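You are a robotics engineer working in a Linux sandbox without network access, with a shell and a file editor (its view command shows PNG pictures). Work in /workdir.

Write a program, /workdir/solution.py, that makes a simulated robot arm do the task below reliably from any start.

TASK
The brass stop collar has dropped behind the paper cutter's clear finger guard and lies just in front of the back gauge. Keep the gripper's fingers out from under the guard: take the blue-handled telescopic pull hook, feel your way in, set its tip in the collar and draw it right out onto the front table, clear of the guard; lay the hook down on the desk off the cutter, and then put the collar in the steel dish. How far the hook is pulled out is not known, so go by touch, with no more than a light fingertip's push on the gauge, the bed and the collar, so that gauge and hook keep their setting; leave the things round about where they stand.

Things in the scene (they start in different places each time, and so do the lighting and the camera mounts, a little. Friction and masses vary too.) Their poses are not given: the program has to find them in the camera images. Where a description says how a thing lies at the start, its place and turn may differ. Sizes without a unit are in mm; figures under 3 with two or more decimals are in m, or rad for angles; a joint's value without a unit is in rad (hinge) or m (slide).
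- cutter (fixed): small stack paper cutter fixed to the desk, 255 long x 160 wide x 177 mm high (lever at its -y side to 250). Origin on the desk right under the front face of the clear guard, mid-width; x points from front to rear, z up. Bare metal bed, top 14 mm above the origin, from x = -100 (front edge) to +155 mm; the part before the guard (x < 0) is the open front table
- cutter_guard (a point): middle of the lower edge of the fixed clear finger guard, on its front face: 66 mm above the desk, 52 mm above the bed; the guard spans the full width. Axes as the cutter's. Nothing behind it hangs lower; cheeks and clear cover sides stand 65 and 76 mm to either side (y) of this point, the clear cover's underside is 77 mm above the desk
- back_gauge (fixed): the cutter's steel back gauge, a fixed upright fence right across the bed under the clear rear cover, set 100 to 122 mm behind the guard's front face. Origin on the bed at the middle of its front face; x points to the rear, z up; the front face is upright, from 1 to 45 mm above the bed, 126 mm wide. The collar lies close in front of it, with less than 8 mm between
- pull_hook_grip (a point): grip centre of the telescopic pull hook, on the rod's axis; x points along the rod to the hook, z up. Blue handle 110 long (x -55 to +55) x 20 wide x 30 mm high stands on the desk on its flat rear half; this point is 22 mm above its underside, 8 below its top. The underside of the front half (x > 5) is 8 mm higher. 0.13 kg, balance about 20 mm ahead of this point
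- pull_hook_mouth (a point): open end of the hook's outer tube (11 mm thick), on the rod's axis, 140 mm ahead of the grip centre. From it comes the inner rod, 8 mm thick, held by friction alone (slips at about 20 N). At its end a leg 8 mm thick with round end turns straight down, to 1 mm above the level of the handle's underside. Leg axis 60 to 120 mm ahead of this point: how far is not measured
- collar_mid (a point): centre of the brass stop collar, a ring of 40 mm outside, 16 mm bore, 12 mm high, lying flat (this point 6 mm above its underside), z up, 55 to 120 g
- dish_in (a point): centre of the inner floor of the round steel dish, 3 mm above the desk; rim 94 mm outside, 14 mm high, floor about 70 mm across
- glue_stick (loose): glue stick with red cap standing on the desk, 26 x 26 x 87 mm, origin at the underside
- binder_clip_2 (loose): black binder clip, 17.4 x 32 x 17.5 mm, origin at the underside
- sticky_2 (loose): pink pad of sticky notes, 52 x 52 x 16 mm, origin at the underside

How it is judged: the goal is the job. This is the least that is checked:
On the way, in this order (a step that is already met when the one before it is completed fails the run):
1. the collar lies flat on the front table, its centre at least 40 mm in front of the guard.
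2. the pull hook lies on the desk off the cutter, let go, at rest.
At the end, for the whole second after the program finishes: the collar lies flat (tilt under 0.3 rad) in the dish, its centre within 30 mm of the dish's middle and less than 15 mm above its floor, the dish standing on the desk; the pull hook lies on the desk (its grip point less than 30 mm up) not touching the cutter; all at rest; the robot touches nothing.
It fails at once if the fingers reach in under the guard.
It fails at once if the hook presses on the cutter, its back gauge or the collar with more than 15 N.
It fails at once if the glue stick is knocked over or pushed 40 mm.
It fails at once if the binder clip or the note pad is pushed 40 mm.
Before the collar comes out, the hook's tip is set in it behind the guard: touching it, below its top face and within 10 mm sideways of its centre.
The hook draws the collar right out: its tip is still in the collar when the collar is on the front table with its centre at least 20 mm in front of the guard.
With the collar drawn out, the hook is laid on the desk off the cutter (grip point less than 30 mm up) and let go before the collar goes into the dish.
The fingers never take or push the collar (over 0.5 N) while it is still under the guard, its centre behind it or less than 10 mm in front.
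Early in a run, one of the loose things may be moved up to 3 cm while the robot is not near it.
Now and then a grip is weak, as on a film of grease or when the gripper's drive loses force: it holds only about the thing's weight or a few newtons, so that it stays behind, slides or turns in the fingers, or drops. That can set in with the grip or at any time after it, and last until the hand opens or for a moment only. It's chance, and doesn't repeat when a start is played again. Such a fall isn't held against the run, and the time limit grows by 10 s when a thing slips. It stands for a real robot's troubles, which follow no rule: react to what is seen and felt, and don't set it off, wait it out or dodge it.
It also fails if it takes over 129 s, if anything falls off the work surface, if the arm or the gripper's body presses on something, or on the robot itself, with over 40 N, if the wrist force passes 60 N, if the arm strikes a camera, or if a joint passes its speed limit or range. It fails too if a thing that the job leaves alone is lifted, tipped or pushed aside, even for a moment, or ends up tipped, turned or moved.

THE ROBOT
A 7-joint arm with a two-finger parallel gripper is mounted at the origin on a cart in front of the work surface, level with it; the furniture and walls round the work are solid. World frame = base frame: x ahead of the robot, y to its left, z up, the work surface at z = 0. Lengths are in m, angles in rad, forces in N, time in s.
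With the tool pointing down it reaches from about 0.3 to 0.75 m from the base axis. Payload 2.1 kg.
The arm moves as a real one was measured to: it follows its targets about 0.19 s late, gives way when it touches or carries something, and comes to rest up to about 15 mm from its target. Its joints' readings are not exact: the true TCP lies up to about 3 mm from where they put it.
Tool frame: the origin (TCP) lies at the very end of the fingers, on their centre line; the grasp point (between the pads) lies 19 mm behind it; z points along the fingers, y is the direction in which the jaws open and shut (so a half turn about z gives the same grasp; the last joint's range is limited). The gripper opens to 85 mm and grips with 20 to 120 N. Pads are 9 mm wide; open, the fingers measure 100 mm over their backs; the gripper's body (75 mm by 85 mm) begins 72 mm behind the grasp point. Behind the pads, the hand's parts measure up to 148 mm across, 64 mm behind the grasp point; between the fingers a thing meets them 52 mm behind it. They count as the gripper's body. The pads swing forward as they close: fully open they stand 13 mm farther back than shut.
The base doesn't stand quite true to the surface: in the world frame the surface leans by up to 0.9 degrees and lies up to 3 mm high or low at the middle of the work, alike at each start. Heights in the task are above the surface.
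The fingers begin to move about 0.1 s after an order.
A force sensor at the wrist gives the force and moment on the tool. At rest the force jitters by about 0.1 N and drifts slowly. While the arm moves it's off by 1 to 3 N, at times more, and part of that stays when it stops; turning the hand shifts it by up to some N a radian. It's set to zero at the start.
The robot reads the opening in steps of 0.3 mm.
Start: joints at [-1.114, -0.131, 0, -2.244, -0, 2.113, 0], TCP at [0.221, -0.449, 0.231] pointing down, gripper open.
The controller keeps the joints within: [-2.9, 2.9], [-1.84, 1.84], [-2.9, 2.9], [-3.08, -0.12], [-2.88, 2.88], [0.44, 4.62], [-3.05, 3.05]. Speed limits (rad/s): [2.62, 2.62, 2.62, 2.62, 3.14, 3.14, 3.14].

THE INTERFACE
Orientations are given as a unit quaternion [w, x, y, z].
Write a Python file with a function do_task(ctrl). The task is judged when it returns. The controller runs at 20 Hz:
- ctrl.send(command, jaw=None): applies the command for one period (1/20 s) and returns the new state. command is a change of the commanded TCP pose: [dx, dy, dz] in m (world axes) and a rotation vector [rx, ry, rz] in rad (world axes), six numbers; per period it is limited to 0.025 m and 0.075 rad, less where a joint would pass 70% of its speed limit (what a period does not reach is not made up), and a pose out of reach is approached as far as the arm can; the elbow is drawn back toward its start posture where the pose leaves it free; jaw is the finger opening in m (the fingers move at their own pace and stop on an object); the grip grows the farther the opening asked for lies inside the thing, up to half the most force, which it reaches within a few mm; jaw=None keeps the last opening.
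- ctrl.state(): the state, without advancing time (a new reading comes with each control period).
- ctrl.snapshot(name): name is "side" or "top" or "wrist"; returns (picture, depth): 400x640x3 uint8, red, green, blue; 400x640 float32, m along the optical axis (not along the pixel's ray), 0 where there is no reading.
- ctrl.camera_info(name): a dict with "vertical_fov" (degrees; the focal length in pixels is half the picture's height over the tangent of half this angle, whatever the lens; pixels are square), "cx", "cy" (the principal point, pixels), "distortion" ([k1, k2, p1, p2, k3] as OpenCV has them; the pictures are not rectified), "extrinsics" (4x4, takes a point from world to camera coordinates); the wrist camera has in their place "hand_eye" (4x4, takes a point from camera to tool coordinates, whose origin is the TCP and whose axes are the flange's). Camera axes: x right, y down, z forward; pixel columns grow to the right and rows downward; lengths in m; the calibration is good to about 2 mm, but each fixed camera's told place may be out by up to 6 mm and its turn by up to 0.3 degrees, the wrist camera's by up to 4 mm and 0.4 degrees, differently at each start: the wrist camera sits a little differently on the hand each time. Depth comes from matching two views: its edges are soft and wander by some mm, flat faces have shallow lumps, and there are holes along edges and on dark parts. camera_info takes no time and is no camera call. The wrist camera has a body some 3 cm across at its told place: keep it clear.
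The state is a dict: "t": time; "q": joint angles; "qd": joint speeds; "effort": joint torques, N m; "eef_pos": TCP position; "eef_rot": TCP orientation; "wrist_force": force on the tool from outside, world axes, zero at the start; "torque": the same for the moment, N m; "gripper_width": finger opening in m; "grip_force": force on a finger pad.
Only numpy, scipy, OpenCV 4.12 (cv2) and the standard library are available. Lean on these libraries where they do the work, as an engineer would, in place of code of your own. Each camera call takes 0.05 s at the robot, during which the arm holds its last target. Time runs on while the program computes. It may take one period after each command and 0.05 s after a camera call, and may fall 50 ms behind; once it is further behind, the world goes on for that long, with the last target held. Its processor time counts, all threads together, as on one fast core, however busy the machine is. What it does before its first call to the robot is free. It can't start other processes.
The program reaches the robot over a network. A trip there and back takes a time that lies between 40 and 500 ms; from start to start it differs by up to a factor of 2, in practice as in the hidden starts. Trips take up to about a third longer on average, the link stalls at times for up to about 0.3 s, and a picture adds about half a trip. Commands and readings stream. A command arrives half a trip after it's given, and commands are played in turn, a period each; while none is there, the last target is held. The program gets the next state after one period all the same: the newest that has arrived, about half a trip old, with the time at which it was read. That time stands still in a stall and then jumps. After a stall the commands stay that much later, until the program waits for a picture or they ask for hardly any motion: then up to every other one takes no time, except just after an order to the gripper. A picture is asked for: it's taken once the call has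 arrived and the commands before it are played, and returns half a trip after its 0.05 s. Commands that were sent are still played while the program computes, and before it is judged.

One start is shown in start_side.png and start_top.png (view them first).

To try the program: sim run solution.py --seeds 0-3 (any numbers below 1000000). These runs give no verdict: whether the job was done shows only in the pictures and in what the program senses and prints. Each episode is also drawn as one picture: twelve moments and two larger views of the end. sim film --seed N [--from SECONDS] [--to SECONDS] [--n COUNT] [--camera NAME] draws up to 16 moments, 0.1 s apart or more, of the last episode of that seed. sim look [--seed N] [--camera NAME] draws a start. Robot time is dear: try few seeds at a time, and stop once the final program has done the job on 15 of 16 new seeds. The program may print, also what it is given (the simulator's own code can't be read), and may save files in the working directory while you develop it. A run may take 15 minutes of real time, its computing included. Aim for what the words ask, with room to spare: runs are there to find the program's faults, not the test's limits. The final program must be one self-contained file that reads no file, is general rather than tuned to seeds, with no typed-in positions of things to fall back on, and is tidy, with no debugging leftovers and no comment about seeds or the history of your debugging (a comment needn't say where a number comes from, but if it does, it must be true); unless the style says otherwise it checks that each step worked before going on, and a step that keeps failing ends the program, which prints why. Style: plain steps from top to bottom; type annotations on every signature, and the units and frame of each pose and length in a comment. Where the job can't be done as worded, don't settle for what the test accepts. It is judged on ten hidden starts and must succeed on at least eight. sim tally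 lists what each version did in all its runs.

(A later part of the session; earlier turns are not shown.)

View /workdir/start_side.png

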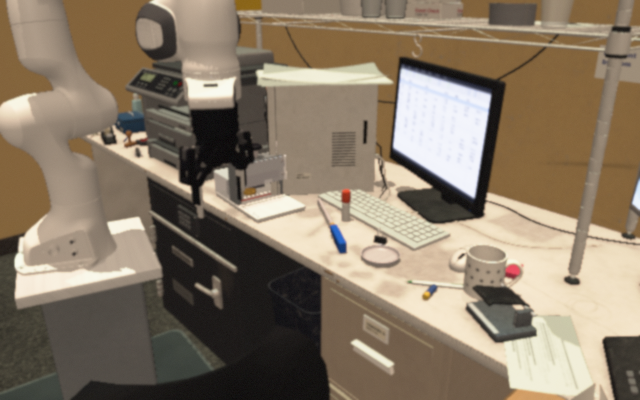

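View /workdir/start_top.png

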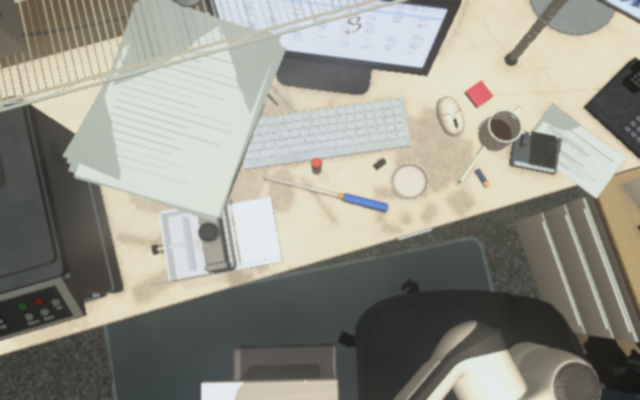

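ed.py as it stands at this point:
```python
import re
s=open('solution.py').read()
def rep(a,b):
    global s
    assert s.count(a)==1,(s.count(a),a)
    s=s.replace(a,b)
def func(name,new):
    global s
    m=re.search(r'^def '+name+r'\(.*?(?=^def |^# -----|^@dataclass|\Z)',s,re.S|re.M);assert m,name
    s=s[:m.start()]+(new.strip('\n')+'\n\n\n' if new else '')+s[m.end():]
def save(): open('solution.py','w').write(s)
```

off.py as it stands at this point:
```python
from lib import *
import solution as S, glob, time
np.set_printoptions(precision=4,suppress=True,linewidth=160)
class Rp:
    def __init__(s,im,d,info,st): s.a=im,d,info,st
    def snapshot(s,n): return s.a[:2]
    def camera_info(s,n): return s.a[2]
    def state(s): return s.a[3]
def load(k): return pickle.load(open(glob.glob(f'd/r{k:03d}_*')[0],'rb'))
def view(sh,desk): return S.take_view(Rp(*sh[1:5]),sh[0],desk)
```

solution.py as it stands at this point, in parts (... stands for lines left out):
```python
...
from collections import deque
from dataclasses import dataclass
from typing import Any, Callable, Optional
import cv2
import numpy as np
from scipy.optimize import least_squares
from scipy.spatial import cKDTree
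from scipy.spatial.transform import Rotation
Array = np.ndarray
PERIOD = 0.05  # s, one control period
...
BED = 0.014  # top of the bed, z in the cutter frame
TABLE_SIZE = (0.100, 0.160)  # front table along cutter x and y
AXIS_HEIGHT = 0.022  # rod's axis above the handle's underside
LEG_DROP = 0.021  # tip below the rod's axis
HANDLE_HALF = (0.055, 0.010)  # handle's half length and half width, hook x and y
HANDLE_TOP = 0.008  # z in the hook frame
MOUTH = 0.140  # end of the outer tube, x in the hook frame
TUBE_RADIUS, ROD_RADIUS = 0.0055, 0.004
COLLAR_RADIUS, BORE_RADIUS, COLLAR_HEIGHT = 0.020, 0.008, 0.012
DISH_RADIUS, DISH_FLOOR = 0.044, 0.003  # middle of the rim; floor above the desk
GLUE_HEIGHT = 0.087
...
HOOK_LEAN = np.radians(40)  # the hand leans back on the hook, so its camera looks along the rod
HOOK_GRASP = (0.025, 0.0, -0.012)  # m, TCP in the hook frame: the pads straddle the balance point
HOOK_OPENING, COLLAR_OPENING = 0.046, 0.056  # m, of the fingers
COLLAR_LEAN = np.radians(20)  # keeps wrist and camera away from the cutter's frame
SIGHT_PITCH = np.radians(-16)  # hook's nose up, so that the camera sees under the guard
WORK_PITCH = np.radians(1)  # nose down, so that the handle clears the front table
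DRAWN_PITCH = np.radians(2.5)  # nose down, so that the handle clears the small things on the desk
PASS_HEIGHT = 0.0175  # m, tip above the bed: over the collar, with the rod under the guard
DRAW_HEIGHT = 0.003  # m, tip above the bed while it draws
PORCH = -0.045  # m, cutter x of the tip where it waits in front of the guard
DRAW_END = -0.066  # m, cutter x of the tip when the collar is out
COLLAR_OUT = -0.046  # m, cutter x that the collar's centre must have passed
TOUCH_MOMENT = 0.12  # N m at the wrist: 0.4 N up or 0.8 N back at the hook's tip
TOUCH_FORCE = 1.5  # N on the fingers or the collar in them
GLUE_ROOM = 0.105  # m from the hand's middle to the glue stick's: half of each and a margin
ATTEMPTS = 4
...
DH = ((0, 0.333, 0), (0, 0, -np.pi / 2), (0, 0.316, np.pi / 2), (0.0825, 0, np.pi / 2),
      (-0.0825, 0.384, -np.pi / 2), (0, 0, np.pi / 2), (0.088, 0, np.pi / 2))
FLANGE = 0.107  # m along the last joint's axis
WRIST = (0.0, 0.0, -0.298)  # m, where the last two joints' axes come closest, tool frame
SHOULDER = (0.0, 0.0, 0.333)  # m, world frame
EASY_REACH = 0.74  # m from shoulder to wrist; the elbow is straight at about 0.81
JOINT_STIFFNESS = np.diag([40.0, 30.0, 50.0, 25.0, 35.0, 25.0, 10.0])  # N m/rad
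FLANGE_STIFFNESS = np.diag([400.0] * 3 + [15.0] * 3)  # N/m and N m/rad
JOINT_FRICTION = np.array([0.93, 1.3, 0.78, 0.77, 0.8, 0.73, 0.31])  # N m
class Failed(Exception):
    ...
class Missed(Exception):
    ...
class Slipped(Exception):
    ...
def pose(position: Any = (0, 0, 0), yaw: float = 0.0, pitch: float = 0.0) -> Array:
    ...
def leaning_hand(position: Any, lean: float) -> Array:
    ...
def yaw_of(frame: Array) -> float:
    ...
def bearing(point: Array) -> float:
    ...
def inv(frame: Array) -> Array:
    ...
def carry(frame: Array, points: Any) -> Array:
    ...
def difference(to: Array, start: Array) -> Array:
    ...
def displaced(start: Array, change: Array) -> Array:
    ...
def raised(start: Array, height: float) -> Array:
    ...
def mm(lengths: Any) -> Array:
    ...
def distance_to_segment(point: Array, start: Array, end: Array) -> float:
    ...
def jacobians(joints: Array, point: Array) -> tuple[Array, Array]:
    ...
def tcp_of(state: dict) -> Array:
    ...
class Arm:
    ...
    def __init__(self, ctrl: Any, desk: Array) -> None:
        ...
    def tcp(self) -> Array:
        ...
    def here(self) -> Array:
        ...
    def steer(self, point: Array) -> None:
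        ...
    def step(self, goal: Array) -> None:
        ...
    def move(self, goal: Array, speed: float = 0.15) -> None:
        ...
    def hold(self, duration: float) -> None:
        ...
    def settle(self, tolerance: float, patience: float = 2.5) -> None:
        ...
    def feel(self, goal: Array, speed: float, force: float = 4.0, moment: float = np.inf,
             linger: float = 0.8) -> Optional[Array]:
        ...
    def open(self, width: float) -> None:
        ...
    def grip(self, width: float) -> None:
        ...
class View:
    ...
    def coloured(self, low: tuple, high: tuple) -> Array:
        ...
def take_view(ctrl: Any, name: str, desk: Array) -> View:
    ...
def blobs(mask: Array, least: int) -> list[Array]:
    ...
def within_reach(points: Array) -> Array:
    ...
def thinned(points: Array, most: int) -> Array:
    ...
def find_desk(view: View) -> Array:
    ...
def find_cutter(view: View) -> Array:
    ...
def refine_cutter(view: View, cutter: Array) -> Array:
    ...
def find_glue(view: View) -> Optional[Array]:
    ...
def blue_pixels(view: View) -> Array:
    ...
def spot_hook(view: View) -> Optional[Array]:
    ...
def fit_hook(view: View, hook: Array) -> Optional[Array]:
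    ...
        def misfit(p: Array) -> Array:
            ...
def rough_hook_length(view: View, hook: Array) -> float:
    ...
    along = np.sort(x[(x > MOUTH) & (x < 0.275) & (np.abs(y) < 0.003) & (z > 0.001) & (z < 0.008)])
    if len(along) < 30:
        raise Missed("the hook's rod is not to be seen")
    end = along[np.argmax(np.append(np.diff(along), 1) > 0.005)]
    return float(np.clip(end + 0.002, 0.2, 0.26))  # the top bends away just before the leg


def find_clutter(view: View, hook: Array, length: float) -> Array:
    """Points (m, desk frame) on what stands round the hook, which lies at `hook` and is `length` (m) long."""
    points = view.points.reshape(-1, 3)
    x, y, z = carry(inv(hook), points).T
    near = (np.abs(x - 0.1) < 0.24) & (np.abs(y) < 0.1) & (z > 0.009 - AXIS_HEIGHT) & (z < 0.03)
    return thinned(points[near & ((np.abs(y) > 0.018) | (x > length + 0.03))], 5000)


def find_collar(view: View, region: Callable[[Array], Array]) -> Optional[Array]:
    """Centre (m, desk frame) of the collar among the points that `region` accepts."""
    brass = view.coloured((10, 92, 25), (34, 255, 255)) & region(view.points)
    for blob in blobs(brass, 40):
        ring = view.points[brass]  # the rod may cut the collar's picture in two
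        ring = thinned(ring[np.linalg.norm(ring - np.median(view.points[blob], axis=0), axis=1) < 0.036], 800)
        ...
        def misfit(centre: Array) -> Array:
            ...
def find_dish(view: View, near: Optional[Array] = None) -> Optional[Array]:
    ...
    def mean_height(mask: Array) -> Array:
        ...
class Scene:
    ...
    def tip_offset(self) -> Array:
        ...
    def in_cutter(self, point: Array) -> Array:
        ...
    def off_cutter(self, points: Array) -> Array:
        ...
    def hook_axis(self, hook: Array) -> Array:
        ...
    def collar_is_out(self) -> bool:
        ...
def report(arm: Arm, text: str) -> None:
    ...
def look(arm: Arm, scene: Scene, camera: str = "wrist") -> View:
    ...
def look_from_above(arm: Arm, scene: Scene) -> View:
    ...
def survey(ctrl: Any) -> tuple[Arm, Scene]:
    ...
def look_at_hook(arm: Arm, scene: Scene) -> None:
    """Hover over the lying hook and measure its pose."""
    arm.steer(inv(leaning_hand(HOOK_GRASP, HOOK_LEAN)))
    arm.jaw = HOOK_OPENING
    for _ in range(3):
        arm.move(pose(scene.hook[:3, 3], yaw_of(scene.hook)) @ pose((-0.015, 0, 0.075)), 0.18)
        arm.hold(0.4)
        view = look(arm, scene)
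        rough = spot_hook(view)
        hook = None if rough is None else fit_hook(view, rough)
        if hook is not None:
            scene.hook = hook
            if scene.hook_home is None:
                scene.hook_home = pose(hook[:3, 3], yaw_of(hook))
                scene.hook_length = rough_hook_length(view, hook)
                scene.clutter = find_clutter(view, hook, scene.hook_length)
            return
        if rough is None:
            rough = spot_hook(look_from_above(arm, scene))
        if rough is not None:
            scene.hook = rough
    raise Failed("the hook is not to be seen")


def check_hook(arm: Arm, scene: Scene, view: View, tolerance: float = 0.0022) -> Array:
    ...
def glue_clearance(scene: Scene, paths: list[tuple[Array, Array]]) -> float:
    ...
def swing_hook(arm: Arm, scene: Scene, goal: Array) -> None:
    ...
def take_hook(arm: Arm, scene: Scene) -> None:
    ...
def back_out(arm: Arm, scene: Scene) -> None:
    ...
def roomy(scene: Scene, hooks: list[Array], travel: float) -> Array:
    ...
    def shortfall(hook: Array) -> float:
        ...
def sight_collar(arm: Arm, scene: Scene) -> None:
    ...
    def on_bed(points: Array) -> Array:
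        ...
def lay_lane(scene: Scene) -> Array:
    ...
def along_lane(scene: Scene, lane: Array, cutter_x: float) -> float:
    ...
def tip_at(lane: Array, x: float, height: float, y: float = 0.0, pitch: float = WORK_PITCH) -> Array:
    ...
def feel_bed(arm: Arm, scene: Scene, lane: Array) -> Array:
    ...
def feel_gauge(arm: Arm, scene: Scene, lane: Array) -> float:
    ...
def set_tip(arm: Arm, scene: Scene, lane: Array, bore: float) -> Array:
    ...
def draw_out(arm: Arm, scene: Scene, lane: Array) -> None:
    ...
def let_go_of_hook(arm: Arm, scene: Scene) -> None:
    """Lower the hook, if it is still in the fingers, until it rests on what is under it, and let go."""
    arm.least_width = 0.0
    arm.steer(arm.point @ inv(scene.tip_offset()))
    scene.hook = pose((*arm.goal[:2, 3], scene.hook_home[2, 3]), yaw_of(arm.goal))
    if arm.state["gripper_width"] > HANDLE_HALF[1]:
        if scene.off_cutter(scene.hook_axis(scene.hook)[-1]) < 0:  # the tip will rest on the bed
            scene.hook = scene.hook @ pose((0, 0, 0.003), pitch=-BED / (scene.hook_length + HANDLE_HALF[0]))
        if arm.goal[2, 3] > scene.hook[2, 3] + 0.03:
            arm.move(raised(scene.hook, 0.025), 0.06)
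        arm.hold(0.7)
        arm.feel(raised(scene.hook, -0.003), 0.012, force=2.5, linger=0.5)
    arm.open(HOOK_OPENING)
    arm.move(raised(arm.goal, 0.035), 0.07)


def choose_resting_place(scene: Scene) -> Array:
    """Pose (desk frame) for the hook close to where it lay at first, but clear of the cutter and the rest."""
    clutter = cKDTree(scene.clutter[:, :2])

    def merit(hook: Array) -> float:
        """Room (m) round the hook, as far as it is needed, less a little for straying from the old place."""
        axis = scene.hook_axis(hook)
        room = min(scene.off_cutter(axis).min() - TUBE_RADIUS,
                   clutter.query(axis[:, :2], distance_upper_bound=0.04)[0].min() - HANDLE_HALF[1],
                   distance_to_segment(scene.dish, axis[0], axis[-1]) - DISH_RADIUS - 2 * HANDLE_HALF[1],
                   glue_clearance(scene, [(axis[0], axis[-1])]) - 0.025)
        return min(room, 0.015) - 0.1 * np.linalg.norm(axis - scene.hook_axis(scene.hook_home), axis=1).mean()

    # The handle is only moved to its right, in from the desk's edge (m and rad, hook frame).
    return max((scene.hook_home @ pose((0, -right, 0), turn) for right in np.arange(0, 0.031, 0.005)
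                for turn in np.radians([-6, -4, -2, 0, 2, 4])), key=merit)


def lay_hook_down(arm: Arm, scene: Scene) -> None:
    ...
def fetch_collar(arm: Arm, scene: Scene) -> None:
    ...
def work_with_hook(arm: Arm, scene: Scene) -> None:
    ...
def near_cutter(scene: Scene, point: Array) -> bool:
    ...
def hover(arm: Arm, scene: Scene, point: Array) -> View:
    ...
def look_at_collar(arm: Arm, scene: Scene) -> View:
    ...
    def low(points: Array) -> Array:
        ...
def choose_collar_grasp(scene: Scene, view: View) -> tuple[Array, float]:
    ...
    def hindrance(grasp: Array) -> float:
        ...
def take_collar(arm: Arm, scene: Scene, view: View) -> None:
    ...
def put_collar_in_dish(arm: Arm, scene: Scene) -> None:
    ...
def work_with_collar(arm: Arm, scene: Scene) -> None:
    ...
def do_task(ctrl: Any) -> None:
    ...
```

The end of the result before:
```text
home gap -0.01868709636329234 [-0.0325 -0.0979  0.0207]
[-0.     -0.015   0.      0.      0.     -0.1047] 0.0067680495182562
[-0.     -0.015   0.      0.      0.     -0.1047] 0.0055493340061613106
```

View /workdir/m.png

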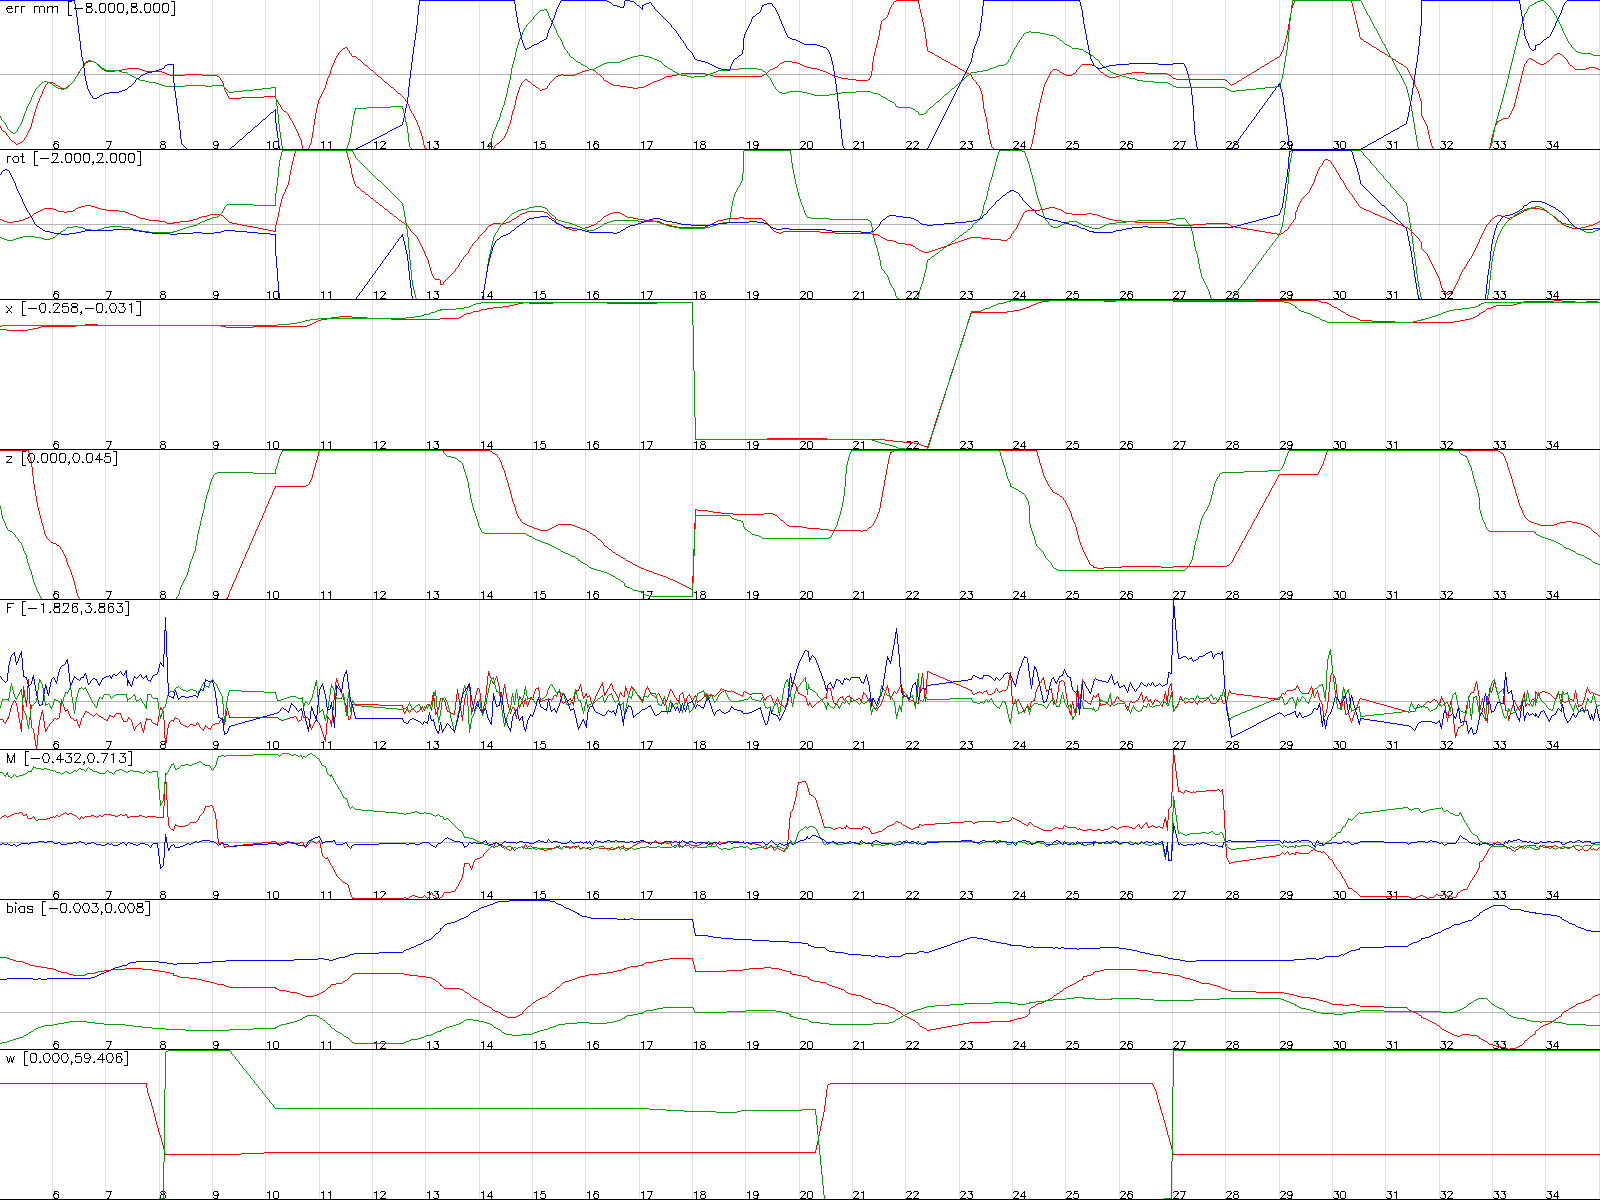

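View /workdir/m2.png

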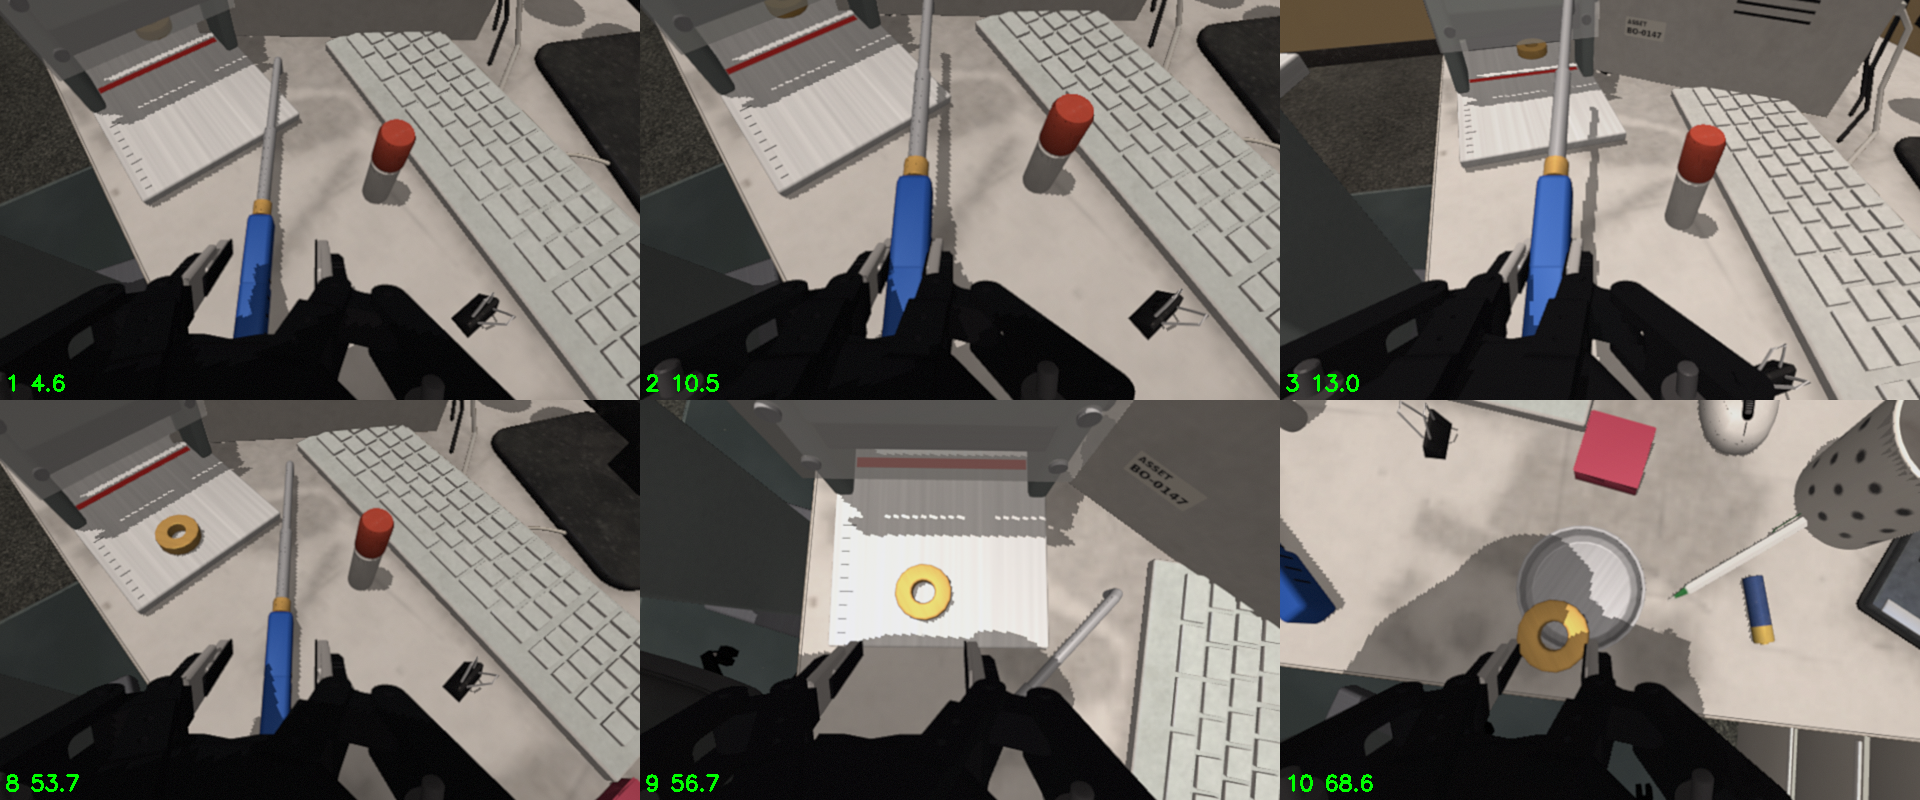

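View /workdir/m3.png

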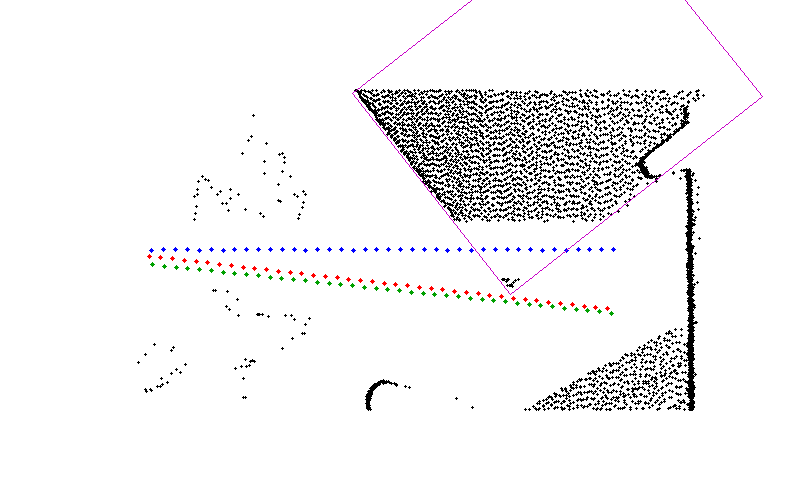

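```bash
cd /workdir; python3 - <<'E'
from ed import *
func('find_clutter','''
def find_clutter(view: View, hook: Array, length: float) -> Array:
    """Points (m, desk frame) on what stands round the hook, which lies at `hook` and is `length` (m) long."""
    x, y, z = np.moveaxis(carry(inv(hook), view.points), -1, 0)
    near = (np.abs(x - 0.1) < 0.24) & (np.abs(y) < 0.12) & (z > 0.009 - AXIS_HEIGHT) & (z < 0.03)
    near &= (np.abs(y) > 0.018) | (x > length + 0.03)
    solid = cv2.morphologyEx(near.astype(np.uint8), cv2.MORPH_OPEN, np.ones((3, 3))) > 0  # no stray edge pixels
    return thinned(view.points[solid], 5000)
''')
rep("np.arange(0, 0.031, 0.005)","np.arange(0, 0.041, 0.005)")
rep("np.radians([-6, -4, -2, 0, 2, 4])","np.radians(np.arange(-10, 5, 2))")
rep("        arm.hold(0.7)\n        arm.feel(raised(scene.hook","        arm.settle(0.003, 1.5)\n        arm.feel(raised(scene.hook")
save()
E
python3 - <<'E'
from off import *
for k in range(5,16):
    log,sh=load(k);d=dict(sh[7][5]);sc=S.Scene(**d);v=view(sh[1],log[0][3]);sc.clutter=S.find_clutter(v,sh[2][5]['hook'],sc.hook_length)
    t=time.time();p=S.choose_resting_place(sc);print(k,S.difference(S.inv(sc.hook_home)@p,np.eye(4))[[1,5]],sc.off_cutter(sc.hook_axis(p)).min().round(3),S.cKDTree(sc.clutter[:,:2]).query(sc.hook_axis(p)[:,:2])[0].min().round(3),round(time.time()-t,3))
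E
(cat solution.py wrap.txt; cat <<'E'
_fc=find_collar;_n=[0]
def find_collar(v,r):
    if r.__name__=='low':
        _n[0]+=1
        if _n[0]==1: return None
    c=_fc(v,r);print('collar',r.__name__,c,v.eye[2]);return c
E
) > dev.py; sim run dev.py --seeds 26; cat solution.py
```

```text
5 [ 0. -0.] 0.062 0.061 0.018
6 [-0.  0.] 0.054 0.049 0.024
7 [ 0. -0.] 0.07 0.032 0.027
8 [0.     0.0349] 0.061 0.027 0.026
9 [0. 0.] 0.13 0.04 0.024
10 [0. 0.] 0.033 0.043 0.026
11 [ 0. -0.] 0.069 0.043 0.039
12 [ 0. -0.] 0.066 0.048 0.029
13 [0.     0.0349] 0.031 0.02 0.023
14 [-0.04   -0.0349] 0.014 0.019 0.022
15 [-0.01   -0.1047] 0.019 0.024 0.024
seed 26: ran (90.45 s, 1.44 s of it while the program computed)
  peaks (forces smoothed over 0.04 s; joint_speed as a share of its limit): {'wrist_N': 4.46, 'joint_speed': 0.32}
  printed:
    collar on_bed [0.48140193 0.13432576 0.02386475] 0.21338225185389367
     13.0 s  collar at [ 94.4 -17.   19.5] mm in the cutter frame
     17.8 s  felt the bed -3.2 mm above where it was seen
     28.4 s  felt the gauge with the leg 20.8 mm behind the collar's centre
     35.9 s  the tip touched down at [ 0.2  0.5 -1. ] mm from the bed under the collar's centre
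    collar on_bed [ 0.49782014 -0.02630618  0.02375495] 0.2189588153848473
     46.1 s  collar at [-63.4  12.5  18.7] mm in the cutter frame
     55.1 s  the hook lies on the desk, its axis 12.2 mm off the cutter
    collar low [ 0.49620435 -0.01788419  0.01968584] 1.38261390052911
    collar low [ 0.49662455 -0.02678325  0.02357163] 0.24311286361503276
     73.1 s  the fingers touched down -1.3 mm above the collar's underside
    collar low [ 0.58767074 -0.40282781  0.01327728] 0.24693761495690852
     88.7 s  collar at [3.4 0.3 5.7] mm from the middle of the dish's floor
     88.7 s  done
    d/r016_2590.pkl
seed 26 drawn, picture: /workdir/pics/film_67_26.png
1 run
"""Draw the stop collar out of the paper cutter with the pull hook and put it in the dish.

Lengths are in m, angles in rad, forces in N, moments in N m, times in s. Poses are 4x4 matrices.
Frames:
  world   the robot's base
  desk    the world frame leaned and raised so that the work surface is z = 0; the default frame
  cutter  on the desk under the guard's front face, mid-width; x to the rear, z up
  hook    the grip centre; x along the rod, z up
  tip     the hook frame moved to the lowest point of the hook's leg
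  tool    the TCP; z along the fingers, y across the jaws, the wrist camera on its -x side
"""
from collections import deque
from dataclasses import dataclass
from typing import Any, Callable, Optional

import cv2
import numpy as np
from scipy.optimize import least_squares
from scipy.spatial import cKDTree
from scipy.spatial.transform import Rotation

Array = np.ndarray
PERIOD = 0.05  # s, one control period

# The things (m).
BED = 0.014  # top of the bed, z in the cutter frame
TABLE_SIZE = (0.100, 0.160)  # front table along cutter x and y
AXIS_HEIGHT = 0.022  # rod's axis above the handle's underside
LEG_DROP = 0.021  # tip below the rod's axis
HANDLE_HALF = (0.055, 0.010)  # handle's half length and half width, hook x and y
HANDLE_TOP = 0.008  # z in the hook frame
MOUTH = 0.140  # end of the outer tube, x in the hook frame
TUBE_RADIUS, ROD_RADIUS = 0.0055, 0.004
COLLAR_RADIUS, BORE_RADIUS, COLLAR_HEIGHT = 0.020, 0.008, 0.012
DISH_RADIUS, DISH_FLOOR = 0.044, 0.003  # middle of the rim; floor above the desk
GLUE_HEIGHT = 0.087

# The plan.
HOOK_LEAN = np.radians(40)  # the hand leans back on the hook, so its camera looks along the rod
HOOK_GRASP = (0.025, 0.0, -0.012)  # m, TCP in the hook frame: the pads straddle the balance point
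HOOK_OPENING, COLLAR_OPENING = 0.046, 0.056  # m, of the fingers
COLLAR_LEAN = np.radians(20)  # keeps wrist and camera away from the cutter's frame
SIGHT_PITCH = np.radians(-16)  # hook's nose up, so that the camera sees under the guard
WORK_PITCH = np.radians(1)  # nose down, so that the handle clears the front table
DRAWN_PITCH = np.radians(2.5)  # nose down, so that the handle clears the small things on the desk
PASS_HEIGHT = 0.0175  # m, tip above the bed: over the collar, with the rod under the guard
DRAW_HEIGHT = 0.003  # m, tip above the bed while it draws
PORCH = -0.045  # m, cutter x of the tip where it waits in front of the guard
DRAW_END = -0.066  # m, cutter x of the tip when the collar is out
COLLAR_OUT = -0.046  # m, cutter x that the collar's centre must have passed
TOUCH_MOMENT = 0.12  # N m at the wrist: 0.4 N up or 0.8 N back at the hook's tip
TOUCH_FORCE = 1.5  # N on the fingers or the collar in them
GLUE_ROOM = 0.105  # m from the hand's middle to the glue stick's: half of each and a margin
ATTEMPTS = 4

# The arm: modified DH rows (a in m, d in m, alpha in rad), and a model of how it gives way.
DH = ((0, 0.333, 0), (0, 0, -np.pi / 2), (0, 0.316, np.pi / 2), (0.0825, 0, np.pi / 2),
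      (-0.0825, 0.384, -np.pi / 2), (0, 0, np.pi / 2), (0.088, 0, np.pi / 2))
FLANGE = 0.107  # m along the last joint's axis
WRIST = (0.0, 0.0, -0.298)  # m, where the last two joints' axes come closest, tool frame
SHOULDER = (0.0, 0.0, 0.333)  # m, world frame
EASY_REACH = 0.74  # m from shoulder to wrist; the elbow is straight at about 0.81
JOINT_STIFFNESS = np.diag([40.0, 30.0, 50.0, 25.0, 35.0, 25.0, 10.0])  # N m/rad
FLANGE_STIFFNESS = np.diag([400.0] * 3 + [15.0] * 3)  # N/m and N m/rad
JOINT_FRICTION = np.array([0.93, 1.3, 0.78, 0.77, 0.8, 0.73, 0.31])  # N m


class Failed(Exception):
    """The job cannot go on."""


class Missed(Exception):
    """A step did not work and may be tried again."""


class Slipped(Exception):
    """The thing in the fingers has moved or dropped."""


# ---------------------------------------------------------------- geometry

def pose(position: Any = (0, 0, 0), yaw: float = 0.0, pitch: float = 0.0) -> Array:
    """Pose at `position` (m), turned by `yaw` about z and then by `pitch` (rad) nose down."""
    out = np.eye(4)
    out[:3, :3] = Rotation.from_euler("ZY", [yaw, pitch]).as_matrix()
    out[:3, 3] = position
    return out


def leaning_hand(position: Any, lean: float) -> Array:
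    """Tool pose at `position` (m): fingers down and `lean` (rad) toward +x, camera on the +x side."""
    return pose(position, pitch=np.pi - lean)


def yaw_of(frame: Array) -> float:
    """Heading (rad) of a pose's x axis."""
    return float(np.arctan2(frame[1, 0], frame[0, 0]))


def bearing(point: Array) -> float:
    """Direction (rad) of `point` (m, desk frame) from the robot's base."""
    return float(np.arctan2(point[1], point[0]))


def inv(frame: Array) -> Array:
    return np.linalg.inv(frame)


def carry(frame: Array, points: Any) -> Array:
    """Points (m) given in `frame`, expressed in that frame's parent."""
    return np.asarray(points) @ frame[:3, :3].T + frame[:3, 3]


def difference(to: Array, start: Array) -> Array:
    """Shift (m) and rotation vector (rad) from `start` to `to`, in their parent's axes."""
    turn = Rotation.from_matrix(to[:3, :3] @ start[:3, :3].T).as_rotvec()
    return np.r_[to[:3, 3] - start[:3, 3], turn]


def displaced(start: Array, change: Array) -> Array:
    """The pose that differs from `start` by `change` (m, rad), as `difference` gives it."""
    out = start.copy()
    out[:3, 3] += change[:3]
    out[:3, :3] = Rotation.from_rotvec(change[3:]).as_matrix() @ start[:3, :3]
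    return out


def raised(start: Array, height: float) -> Array:
    """`start` moved up by `height` (m)."""
    return pose((0, 0, height)) @ start


def mm(lengths: Any) -> Array:
    """Lengths (m) in mm, for printing."""
    return np.round(np.asarray(lengths) * 1000, 1)


def distance_to_segment(point: Array, start: Array, end: Array) -> float:
    """Distance (m) seen from above."""
    span, offset = (end - start)[:2], (point - start)[:2]
    share = np.clip(offset @ span / max(span @ span, 1e-12), 0, 1)
    return float(np.linalg.norm(offset - share * span))


# ---------------------------------------------------------------- the arm

def jacobians(joints: Array, point: Array) -> tuple[Array, Array]:
    """World-frame Jacobians of the flange and of `point` (m, world), which rides on the hand."""
    link, axes, origins = np.eye(4), [], []
    for (a, d, alpha), angle in zip(DH, joints):
        ca, sa, c, s = np.cos(alpha), np.sin(alpha), np.cos(angle), np.sin(angle)
        link = link @ np.array([[c, -s, 0, a], [s * ca, c * ca, -sa, -d * sa],
                                [s * sa, c * sa, ca, d * ca], [0, 0, 0, 1]])
        axes.append(link[:3, 2])
        origins.append(link[:3, 3])
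    axes, origins = np.array(axes), np.array(origins)
    flange = origins[-1] + FLANGE * axes[-1]
    return tuple(np.vstack([np.cross(axes, at - origins).T, axes.T]) for at in (flange, point))


def tcp_of(state: dict) -> Array:
    """Tool pose in the world frame."""
    out = pose(state["eef_pos"])
    out[:3, :3] = Rotation.from_quat(np.roll(state["eef_rot"], -1)).as_matrix()
    return out


class Arm:
    """Steers a point that rides on the hand to poses in the desk frame.

    The joints stick, which alone would throw the hook's tip off by a centimetre. So each joint is
    given most of its friction torque in the direction it has to go, and an integrator does the rest.
    """

    def __init__(self, ctrl: Any, desk: Array) -> None:
        self.ctrl = ctrl
        self.desk = desk  # desk frame in the world frame
        self.state = ctrl.state()
        self.command = tcp_of(self.state)  # tool pose last commanded, world frame
        self.point = np.eye(4)  # steered pose, tool frame
        self.goal = self.here()  # where the steered pose should be, desk frame
        self.start = self.goal[:3, 3].copy()  # m, where the TCP began, desk frame
        self.trail = deque([self.goal], maxlen=26)  # recent goals, to span the link's delay
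        self.assist = np.zeros(6)  # m and rad at the steered point, world axes
        self.bias = np.zeros(6)  # likewise
        self.loads = deque(maxlen=8)  # recent wrist force (N) and moment (N m), world axes
        self.stale = 0  # periods without a new reading
        self.jaw: Optional[float] = None  # m, opening to order with the next command
        self.least_width = 0.0  # m, opening below which the thing held is gone; 0 with none

    def tcp(self) -> Array:
        """Measured tool pose, desk frame."""
        return inv(self.desk) @ tcp_of(self.state)

    def here(self) -> Array:
        """Measured pose of the steered point, desk frame."""
        return self.tcp() @ self.point

    def steer(self, point: Array) -> None:
        """Steer `point` (pose in the tool frame) from now on, without moving the arm."""
        change = inv(self.point) @ point
        lever = self.desk[:3, :3] @ self.goal[:3, :3] @ change[:3, 3]
        for offset in (self.assist, self.bias):
            offset[:3] += np.cross(offset[3:], lever)
        self.point, self.goal = point, self.goal @ change
        self.trail = deque((goal @ change for goal in self.trail), maxlen=self.trail.maxlen)

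    def step(self, goal: Array) -> None:
        """One control period toward `goal` (desk frame)."""
        self.goal = goal
        self.trail.append(goal)
        here = self.here()
        wanted, actual = self.desk @ goal, self.desk @ here  # world frame
        at_flange, at_point = jacobians(self.state["q"], actual[:3, 3])
        to_go = np.linalg.pinv(at_point) @ difference(wanted, actual)  # rad, per joint
        torque = 0.7 * JOINT_FRICTION * np.clip(to_go / 0.0012, -1, 1)
        stiffness = JOINT_STIFFNESS + at_flange.T @ FLANGE_STIFFNESS @ at_flange
        self.assist += 0.4 * (at_point @ np.linalg.solve(stiffness, torque) - self.assist)

        # The reading is old: integrate only its distance from the path, not its lag along it.
        gaps = (np.array(self.trail) - here)[:, :3]
        nearest = self.trail[int(np.argmin((gaps ** 2).sum(1) @ [0.005, 0.005, 0.005, 1]))]
        limit = np.repeat([0.004, 0.02], 3)  # m, rad
        error = np.clip(difference(self.desk @ nearest, actual), -limit, limit)
        self.bias = np.clip(self.bias + PERIOD * np.repeat([0.7, 0.35], 3) * error, -3 * limit, 3 * limit)

        command = displaced(wanted, self.assist + self.bias) @ inv(self.point)
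        change = difference(command, self.command)
        change /= max(1.0, np.linalg.norm(change[:3]) / 0.02, np.linalg.norm(change[3:]) / 0.07)
        state = self.ctrl.send(change, self.jaw)
        self.stale = self.stale + 1 if state["t"] == self.state["t"] else 0
        self.state, self.command, self.jaw = state, displaced(self.command, change), None
        self.loads.append(np.r_[state["wrist_force"], state["torque"]])
        if state["gripper_width"] < self.least_width:
            self.least_width = 0.0
            raise Slipped("the fingers have closed on nothing")

    def move(self, goal: Array, speed: float = 0.15) -> None:
        """Go smoothly to `goal` (desk frame) at a mean `speed` (m/s)."""
        start = self.goal
        change = difference(goal, start)
        tcp_change = difference(goal @ inv(self.point), start @ inv(self.point))
        length = max(np.linalg.norm(change[:3]), np.linalg.norm(tcp_change[:3]))
        duration = max(length / speed, np.sqrt(length / 0.07), np.linalg.norm(change[3:]) / 0.6, 0.3)
        count = int(duration / PERIOD)
        for i in range(1, count + 1):
            self.step(displaced(start, change * (1 - np.cos(np.pi * i / count)) / 2))

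    def hold(self, duration: float) -> None:
        for _ in range(round(duration / PERIOD)):
            self.step(self.goal)

    def settle(self, tolerance: float, patience: float = 2.5) -> None:
        """Wait, for `patience` (s) at most, until the point rests within `tolerance` (m) of its goal."""
        places = deque(maxlen=5)
        for _ in range(round(patience / PERIOD)):
            self.step(self.goal)
            if not self.stale:
                places.append(self.here()[:3, 3])
            if (len(places) == places.maxlen and np.linalg.norm(places[-1] - places[0]) < tolerance / 3
                    and np.linalg.norm(places[-1] - self.goal[:3, 3]) < tolerance):
                return

    def feel(self, goal: Array, speed: float, force: float = 4.0, moment: float = np.inf,
             linger: float = 0.8) -> Optional[Array]:
        """Go to `goal` (desk frame) at `speed` (m/s) until the load changes by `force` or `moment`.

        The readings get `linger` (s) to catch up at the end. Returns the pose of the touch
        (desk frame), where the arm then stays, or None without one.
        """
        start, change = self.goal, difference(goal, self.goal)
        count = max(1, int(np.linalg.norm(change[:3]) / speed / PERIOD))
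        rest = np.median(self.loads, axis=0)
        done = 0
        while done < count + linger / PERIOD:
            done += self.stale < 3  # do not advance while the link stalls
            self.step(displaced(start, change * min(done / count, 1)))
            load = np.median(list(self.loads)[-3:], axis=0) - rest
            if np.linalg.norm(load[:3]) > force or np.linalg.norm(load[3:]) > moment:
                self.goal = self.goal.copy()
                self.goal[:3, 3] = self.here()[:3, 3]
                return self.here()
< truncated lines 314-790 >
...p.moveaxis(scene.in_cutter(points), -1, 0)
        return (x > -0.11) & (x < 0.14) & (np.abs(y) < 0.08) & (z > BED - 0.004) & (z < BED + 0.02)

    collar = find_collar(view, on_bed)
    if collar is None:
        raise Missed("the collar is not to be seen on the bed")
    scene.collar = collar
    report(arm, f"collar at {mm(scene.in_cutter(collar))} mm in the cutter frame")


def lay_lane(scene: Scene) -> Array:
    """Frame (desk) on the bed under the collar's centre; the hook goes in and out along its x axis."""
    x, y, _ = scene.in_cutter(scene.collar)
    way = x - DRAW_END  # m, along cutter x
    ends = sorted(np.arange(-0.04, 0.041, 0.005), key=lambda end: abs(end - y))  # m, cutter y: between the cheeks
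    hooks = [scene.cutter @ pose((DRAW_END, end, BED), np.arctan2(y - end, way), DRAWN_PITCH) @ inv(scene.tip_offset())
             for end in ends if end == ends[0] or abs(y - end) < 0.35 * way]
    return pose(carry(scene.cutter, (x, y, BED)), yaw_of(roomy(scene, hooks, way + 0.02)))


def along_lane(scene: Scene, lane: Array, cutter_x: float) -> float:
    """Lane x (m) at which the lane crosses `cutter_x` (m)."""
    local = inv(scene.cutter) @ lane
    return float((cutter_x - local[0, 3]) / local[0, 0])


def tip_at(lane: Array, x: float, height: float, y: float = 0.0, pitch: float = WORK_PITCH) -> Array:
    """Tip pose (desk frame) at `x`, `y` and `height` (m) in the lane's frame."""
    return lane @ pose((x, y, height), pitch=pitch)


def feel_bed(arm: Arm, scene: Scene, lane: Array) -> Array:
    """Touch the front table with the tip; returns the lane at the height that was felt."""
    x = min(along_lane(scene, lane, PORCH + 0.01), -0.032)  # m, lane frame: not on the collar
    arm.move(tip_at(lane, x - 0.01, 0.03), 0.1)
    arm.move(tip_at(lane, x, 0.007))
    arm.hold(0.8)
    touch = arm.feel(tip_at(lane, x, -0.012), 0.008, moment=TOUCH_MOMENT)
    if touch is None:
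        raise Slipped("the hook gave way on the front table")
    height = (inv(lane) @ touch)[2, 3]
    report(arm, f"felt the bed {mm(height)} mm above where it was seen")
    lane = raised(lane, height)
    arm.move(tip_at(lane, x, PASS_HEIGHT))
    arm.hold(0.4)
    check_hook(arm, scene, look(arm, scene))
    arm.settle(0.003, 1.0)
    return lane


def feel_gauge(arm: Arm, scene: Scene, lane: Array) -> float:
    """Go in over the collar until the leg meets the back gauge; returns the lane x (m) of the bore."""
    if arm.feel(tip_at(lane, 0.005, PASS_HEIGHT), 0.025, moment=1.5 * TOUCH_MOMENT, linger=0) is not None:
        raise Missed("the hook met something on the way in")
    if scene.in_cutter(scene.collar)[0] < 0.064:  # already drawn away from the gauge
        return 0.0
    touch = arm.feel(tip_at(lane, along_lane(scene, lane, 0.132), PASS_HEIGHT), 0.01, moment=TOUCH_MOMENT)
    if touch is None:
        raise Slipped("the hook gave way at the back gauge")
    x = (inv(lane) @ touch)[0, 3]
    report(arm, f"felt the gauge with the leg {mm(x)} mm behind the collar's centre")
    if x < 0.006:
        raise Missed("the hook met something before the gauge")
    if x > 0.032:
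        return 0.0
    # The bore lies 16 to 24 mm before the leg, square to the gauge; the picture tells where in that range.
    slant = (inv(scene.cutter) @ lane)[0, 0]
    return float(x - np.clip(0.020 + 0.7 * (x * slant - 0.020), 0.017, 0.023) / slant)


def set_tip(arm: Arm, scene: Scene, lane: Array, bore: float) -> Array:
    """Lower the tip at lane x `bore` (m) until it feels the bed through the collar; returns the lane there."""
    for dx, dy in ((0, 0), (0, 0.005), (0, -0.005), (-0.005, 0), (0.005, 0)):  # m, lane frame
        arm.move(tip_at(lane, bore + dx, PASS_HEIGHT, dy), 0.025)
        arm.settle(0.0015, 2.0)
        check_hook(arm, scene, look(arm, scene))
        arm.hold(0.3)
        touch = arm.feel(tip_at(lane, bore + dx, -0.008, dy), 0.008, moment=1.5 * TOUCH_MOMENT)
        if touch is None:
            raise Slipped("the hook gave way on being lowered")
        place = (inv(lane) @ touch)[:3, 3]
        report(arm, f"the tip touched down at {mm(place)} mm from the bed under the collar's centre")
        if place[2] < 0.005:
            return lane @ pose(place)
        arm.move(tip_at(lane, bore + dx, PASS_HEIGHT, dy))
    raise Missed("the tip did not find the bore")


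def draw_out(arm: Arm, scene: Scene, lane: Array) -> None:
    """Draw the collar onto the front table and lift the tip out of it."""
    end = along_lane(scene, lane, DRAW_END)
    arm.move(tip_at(lane, 0, DRAW_HEIGHT))
    arm.hold(0.9)
    if arm.feel(tip_at(lane, end, DRAW_HEIGHT, pitch=DRAWN_PITCH), 0.038, linger=0.3) is not None:
        raise Missed("the collar is caught")
    arm.move(tip_at(lane, end + 0.003, DRAW_HEIGHT, pitch=DRAWN_PITCH))
    arm.move(tip_at(lane, end + 0.003, 0.025, pitch=DRAWN_PITCH), 0.035)
    arm.hold(0.2)
    check_hook(arm, scene, look(arm, scene))


def let_go_of_hook(arm: Arm, scene: Scene) -> None:
    """Lower the hook, if it is still in the fingers, until it rests on what is under it, and let go."""
    arm.least_width = 0.0
    arm.steer(arm.point @ inv(scene.tip_offset()))
    scene.hook = pose((*arm.goal[:2, 3], scene.hook_home[2, 3]), yaw_of(arm.goal))
    if arm.state["gripper_width"] > HANDLE_HALF[1]:
        if scene.off_cutter(scene.hook_axis(scene.hook)[-1]) < 0:  # the tip will rest on the bed
            scene.hook = scene.hook @ pose((0, 0, 0.003), pitch=-BED / (scene.hook_length + HANDLE_HALF[0]))
        if arm.goal[2, 3] > scene.hook[2, 3] + 0.03:
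            arm.move(raised(scene.hook, 0.025), 0.06)
        arm.settle(0.003, 1.5)
        arm.feel(raised(scene.hook, -0.003), 0.012, force=2.5, linger=0.5)
    arm.open(HOOK_OPENING)
    arm.move(raised(arm.goal, 0.035), 0.07)


def choose_resting_place(scene: Scene) -> Array:
    """Pose (desk frame) for the hook close to where it lay at first, but clear of the cutter and the rest."""
    clutter = cKDTree(scene.clutter[:, :2])

    def merit(hook: Array) -> float:
        """Room (m) round the hook, as far as it is needed, less a little for straying from the old place."""
        axis = scene.hook_axis(hook)
        room = min(scene.off_cutter(axis).min() - TUBE_RADIUS,
                   clutter.query(axis[:, :2], distance_upper_bound=0.04)[0].min() - HANDLE_HALF[1],
                   distance_to_segment(scene.dish, axis[0], axis[-1]) - DISH_RADIUS - 2 * HANDLE_HALF[1],
                   glue_clearance(scene, [(axis[0], axis[-1])]) - 0.025)
        return min(room, 0.015) - 0.1 * np.linalg.norm(axis - scene.hook_axis(scene.hook_home), axis=1).mean()

    # The handle is only moved to its right, in from the desk's edge (m and rad, hook frame).
    return max((scene.hook_home @ pose((0, -right, 0), turn) for right in np.arange(0, 0.041, 0.005)
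                for turn in np.radians(np.arange(-10, 5, 2))), key=merit)


def lay_hook_down(arm: Arm, scene: Scene) -> None:
    """Lay the hook on the desk, about where it was taken from."""
    tip = choose_resting_place(scene) @ scene.tip_offset()  # desk frame
    swing_hook(arm, scene, raised(tip, 0.04))
    arm.move(raised(tip, 0.009), 0.035)
    let_go_of_hook(arm, scene)


def fetch_collar(arm: Arm, scene: Scene) -> None:
    """With the hook in hand, draw the collar out and see that it is out."""
    for _ in range(ATTEMPTS):
        try:
            sight_collar(arm, scene)
            if scene.collar_is_out():
                return
            lane = feel_bed(arm, scene, lay_lane(scene))
            bore = feel_gauge(arm, scene, lane)
            lane = set_tip(arm, scene, lane, bore)
            draw_out(arm, scene, lane)
        except Missed as trouble:
            report(arm, f"{trouble}; trying again")
            if scene.in_cutter(arm.goal[:3, 3])[2] < 0.06:  # m: the tip is down at the bed
                check_hook(arm, scene, look(arm, scene))
                back_out(arm, scene)
    raise Failed("the collar does not come out")


def work_with_hook(arm: Arm, scene: Scene) -> None:
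    """Take the hook, fetch the collar and lay the hook down; after a slip, grip it afresh."""
    look_at_hook(arm, scene)
    for _ in range(ATTEMPTS):
        try:
            take_hook(arm, scene)
            if not scene.collar_is_out():
                fetch_collar(arm, scene)
            lay_hook_down(arm, scene)
        except Slipped as trouble:
            report(arm, f"{trouble}; gripping afresh")
            let_go_of_hook(arm, scene)
        look_at_hook(arm, scene)
        on_desk = scene.hook[2, 3] < scene.hook_home[2, 3] + 0.005
        gap = scene.off_cutter(scene.hook_axis(scene.hook)).min()  # m
        if scene.collar_is_out() and on_desk and gap > 0.002:
            report(arm, f"the hook lies on the desk, its axis {mm(gap)} mm off the cutter")
            return
    raise Failed("the hook keeps slipping")


def near_cutter(scene: Scene, point: Array) -> bool:
    """Whether a hand at `point` (m, desk frame) has to lean away from the cutter."""
    return scene.in_cutter(point)[0] > -TABLE_SIZE[0] - 0.05


def hover(arm: Arm, scene: Scene, point: Array) -> View:
    """Bring the fingers above and a little short of `point` (m, desk frame), and look at it."""
    # Away from the cutter the hand leans toward the robot's base, which spares the arm's reach.
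    heading = yaw_of(scene.cutter) if near_cutter(scene, point) else bearing(point) + np.radians(55)
    goal = pose((*point[:2], scene.cutter[2, 3] + 0.06), heading) @ pose((-0.035, 0, 0))
    if glue_clearance(scene, [(arm.goal[:3, 3], goal[:3, 3])]) < 0.07:
        goal[2, 3] = GLUE_HEIGHT + 0.025
    if arm.goal[2, 3] < goal[2, 3] - 0.01:
        arm.move(raised(arm.goal, goal[2, 3] - arm.goal[2, 3]), 0.07)
    arm.move(goal, 0.18)
    arm.hold(0.4)
    return look(arm, scene)


def look_at_collar(arm: Arm, scene: Scene) -> View:
    """Measure where the collar lies in the open, starting from where it is thought to be."""
    def low(points: Array) -> Array:
        return (np.abs(points[..., 2] - 0.015) < 0.03) & within_reach(points)

    arm.steer(inv(leaning_hand((0, 0, 0), COLLAR_LEAN)))
    arm.jaw = COLLAR_OPENING
    for _ in range(3):
        expected = scene.collar
        view = hover(arm, scene, expected)
        collar = find_collar(view, low)
        if collar is not None and np.linalg.norm((collar - expected)[:2]) < 0.08:
            scene.collar = collar
            return view
        if collar is None:
            collar = find_collar(look_from_above(arm, scene), low)
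        if collar is not None:
            scene.collar = collar
    raise Failed("the collar is not to be seen")


def choose_collar_grasp(scene: Scene, view: View) -> tuple[Array, float]:
    """Pose (desk frame) under the collar with room for the fingers along its y axis, and the hand's lean (rad)."""
    if near_cutter(scene, scene.collar):
        lean, headings = COLLAR_LEAN, yaw_of(scene.cutter) - np.radians([0, 15, 30])
    else:
        lean, headings = 0.0, bearing(scene.collar) + np.radians([55, 35, 75, 15, 95, 115, 135, 155, 175])
    underside = scene.collar - (0, 0, COLLAR_HEIGHT / 2)
    around = view.points[np.abs(np.linalg.norm(view.points[..., :2] - underside[:2], axis=-1) - 0.036) < 0.012]

    def hindrance(grasp: Array) -> float:
        """Zero if there is room for fingers and knuckles at `grasp`, else more the less there is."""
        x, _, z = carry(inv(grasp), around).T
        in_the_way = np.sum((np.abs(x) < 0.014) & (z > 0.006) & (z < 0.04))
        knuckles = tuple(carry(grasp, (-0.075 * np.sin(lean), side, 0)) for side in (-0.06, 0.06))
        return in_the_way // 15 + 100 * (glue_clearance(scene, [knuckles]) < 0.04)

    return min((pose(underside, heading) for heading in headings), key=hindrance), lean


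def take_collar(arm: Arm, scene: Scene, view: View) -> None:
    """Feel for the surface beside the collar with the fingertips, and grip it just above."""
    x, y, _ = scene.in_cutter(scene.collar)
    if x > -0.03 and abs(y) < TABLE_SIZE[1] / 2:
        raise Failed("the collar lies too close to the guard for the fingers")
    under, lean = choose_collar_grasp(scene, view)
    arm.steer(inv(leaning_hand((0, 0, 0), lean)))
    if not near_cutter(scene, scene.collar):  # turn the hand above the things on the desk
        arm.move(raised(under, max(arm.goal[2, 3] - under[2, 3], 0.05)))
    arm.move(raised(under, 0.025))
    arm.move(raised(under, 0.005), 0.02)
    arm.settle(0.003, 1.2)
    touch = arm.feel(raised(under, -0.010), 0.0045, force=TOUCH_FORCE, moment=TOUCH_MOMENT)
    height = -0.004 if touch is None else touch[2, 3] - under[2, 3]  # m
    report(arm, f"the fingers touched down {mm(height)} mm above the collar's underside")
    if height > 0.007:
        raise Missed("a finger came down on something")
    arm.move(raised(under, min(height + 0.005, 0.006)))  # the pads swing forward as they close
    arm.hold(0.6)
    arm.grip(2 * COLLAR_RADIUS)

    # A collar that has fallen under the hook's rod is slid clear of it before it is lifted.
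    x, y, _ = carry(inv(scene.hook), scene.collar)
    if HANDLE_HALF[0] < x < scene.hook_length and abs(y) < 0.03:
        aside = scene.hook[:3, 1] * (np.copysign(0.035, y) - y)
        arm.move(pose(aside + (0, 0, 0.002)) @ arm.goal, 0.03)


def put_collar_in_dish(arm: Arm, scene: Scene) -> None:
    """Carry the collar to the dish, lower it until it touches, and let go."""
    dish = find_dish(hover(arm, scene, scene.dish), scene.dish)
    if dish is not None:
        scene.dish = dish
    floor = pose(scene.dish, yaw_of(arm.goal))
    arm.move(raised(floor, 0.03))
    arm.move(raised(floor, 0.01), 0.025)
    arm.settle(0.003, 1.2)
    arm.feel(raised(floor, -0.008), 0.007, force=TOUCH_FORCE, moment=TOUCH_MOMENT)
    arm.open(COLLAR_OPENING - 0.004)


def work_with_collar(arm: Arm, scene: Scene) -> None:
    """Put the collar in the dish and see that it lies there; after a slip, take it up again."""
    view = look_at_collar(arm, scene)
    for _ in range(ATTEMPTS):
        try:
            take_collar(arm, scene, view)
            put_collar_in_dish(arm, scene)
        except (Slipped, Missed) as trouble:
            report(arm, f"{trouble}; looking for the collar")
        scene.collar = arm.here()[:3, 3]
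        view = look_at_collar(arm, scene)
        dish = find_dish(view, scene.dish)
        offset = scene.collar - (scene.dish if dish is None else dish)
        report(arm, f"collar at {mm(offset)} mm from the middle of the dish's floor")
        if np.linalg.norm(offset[:2]) < 0.02 and offset[2] < 0.011:
            return
    raise Failed("the collar does not get into the dish")


def do_task(ctrl: Any) -> None:
    try:
        arm, scene = survey(ctrl)
        work_with_hook(arm, scene)
        work_with_collar(arm, scene)
        report(arm, "done")
    except (Failed, Missed) as trouble:
        print(f"stopped: {trouble}")
```

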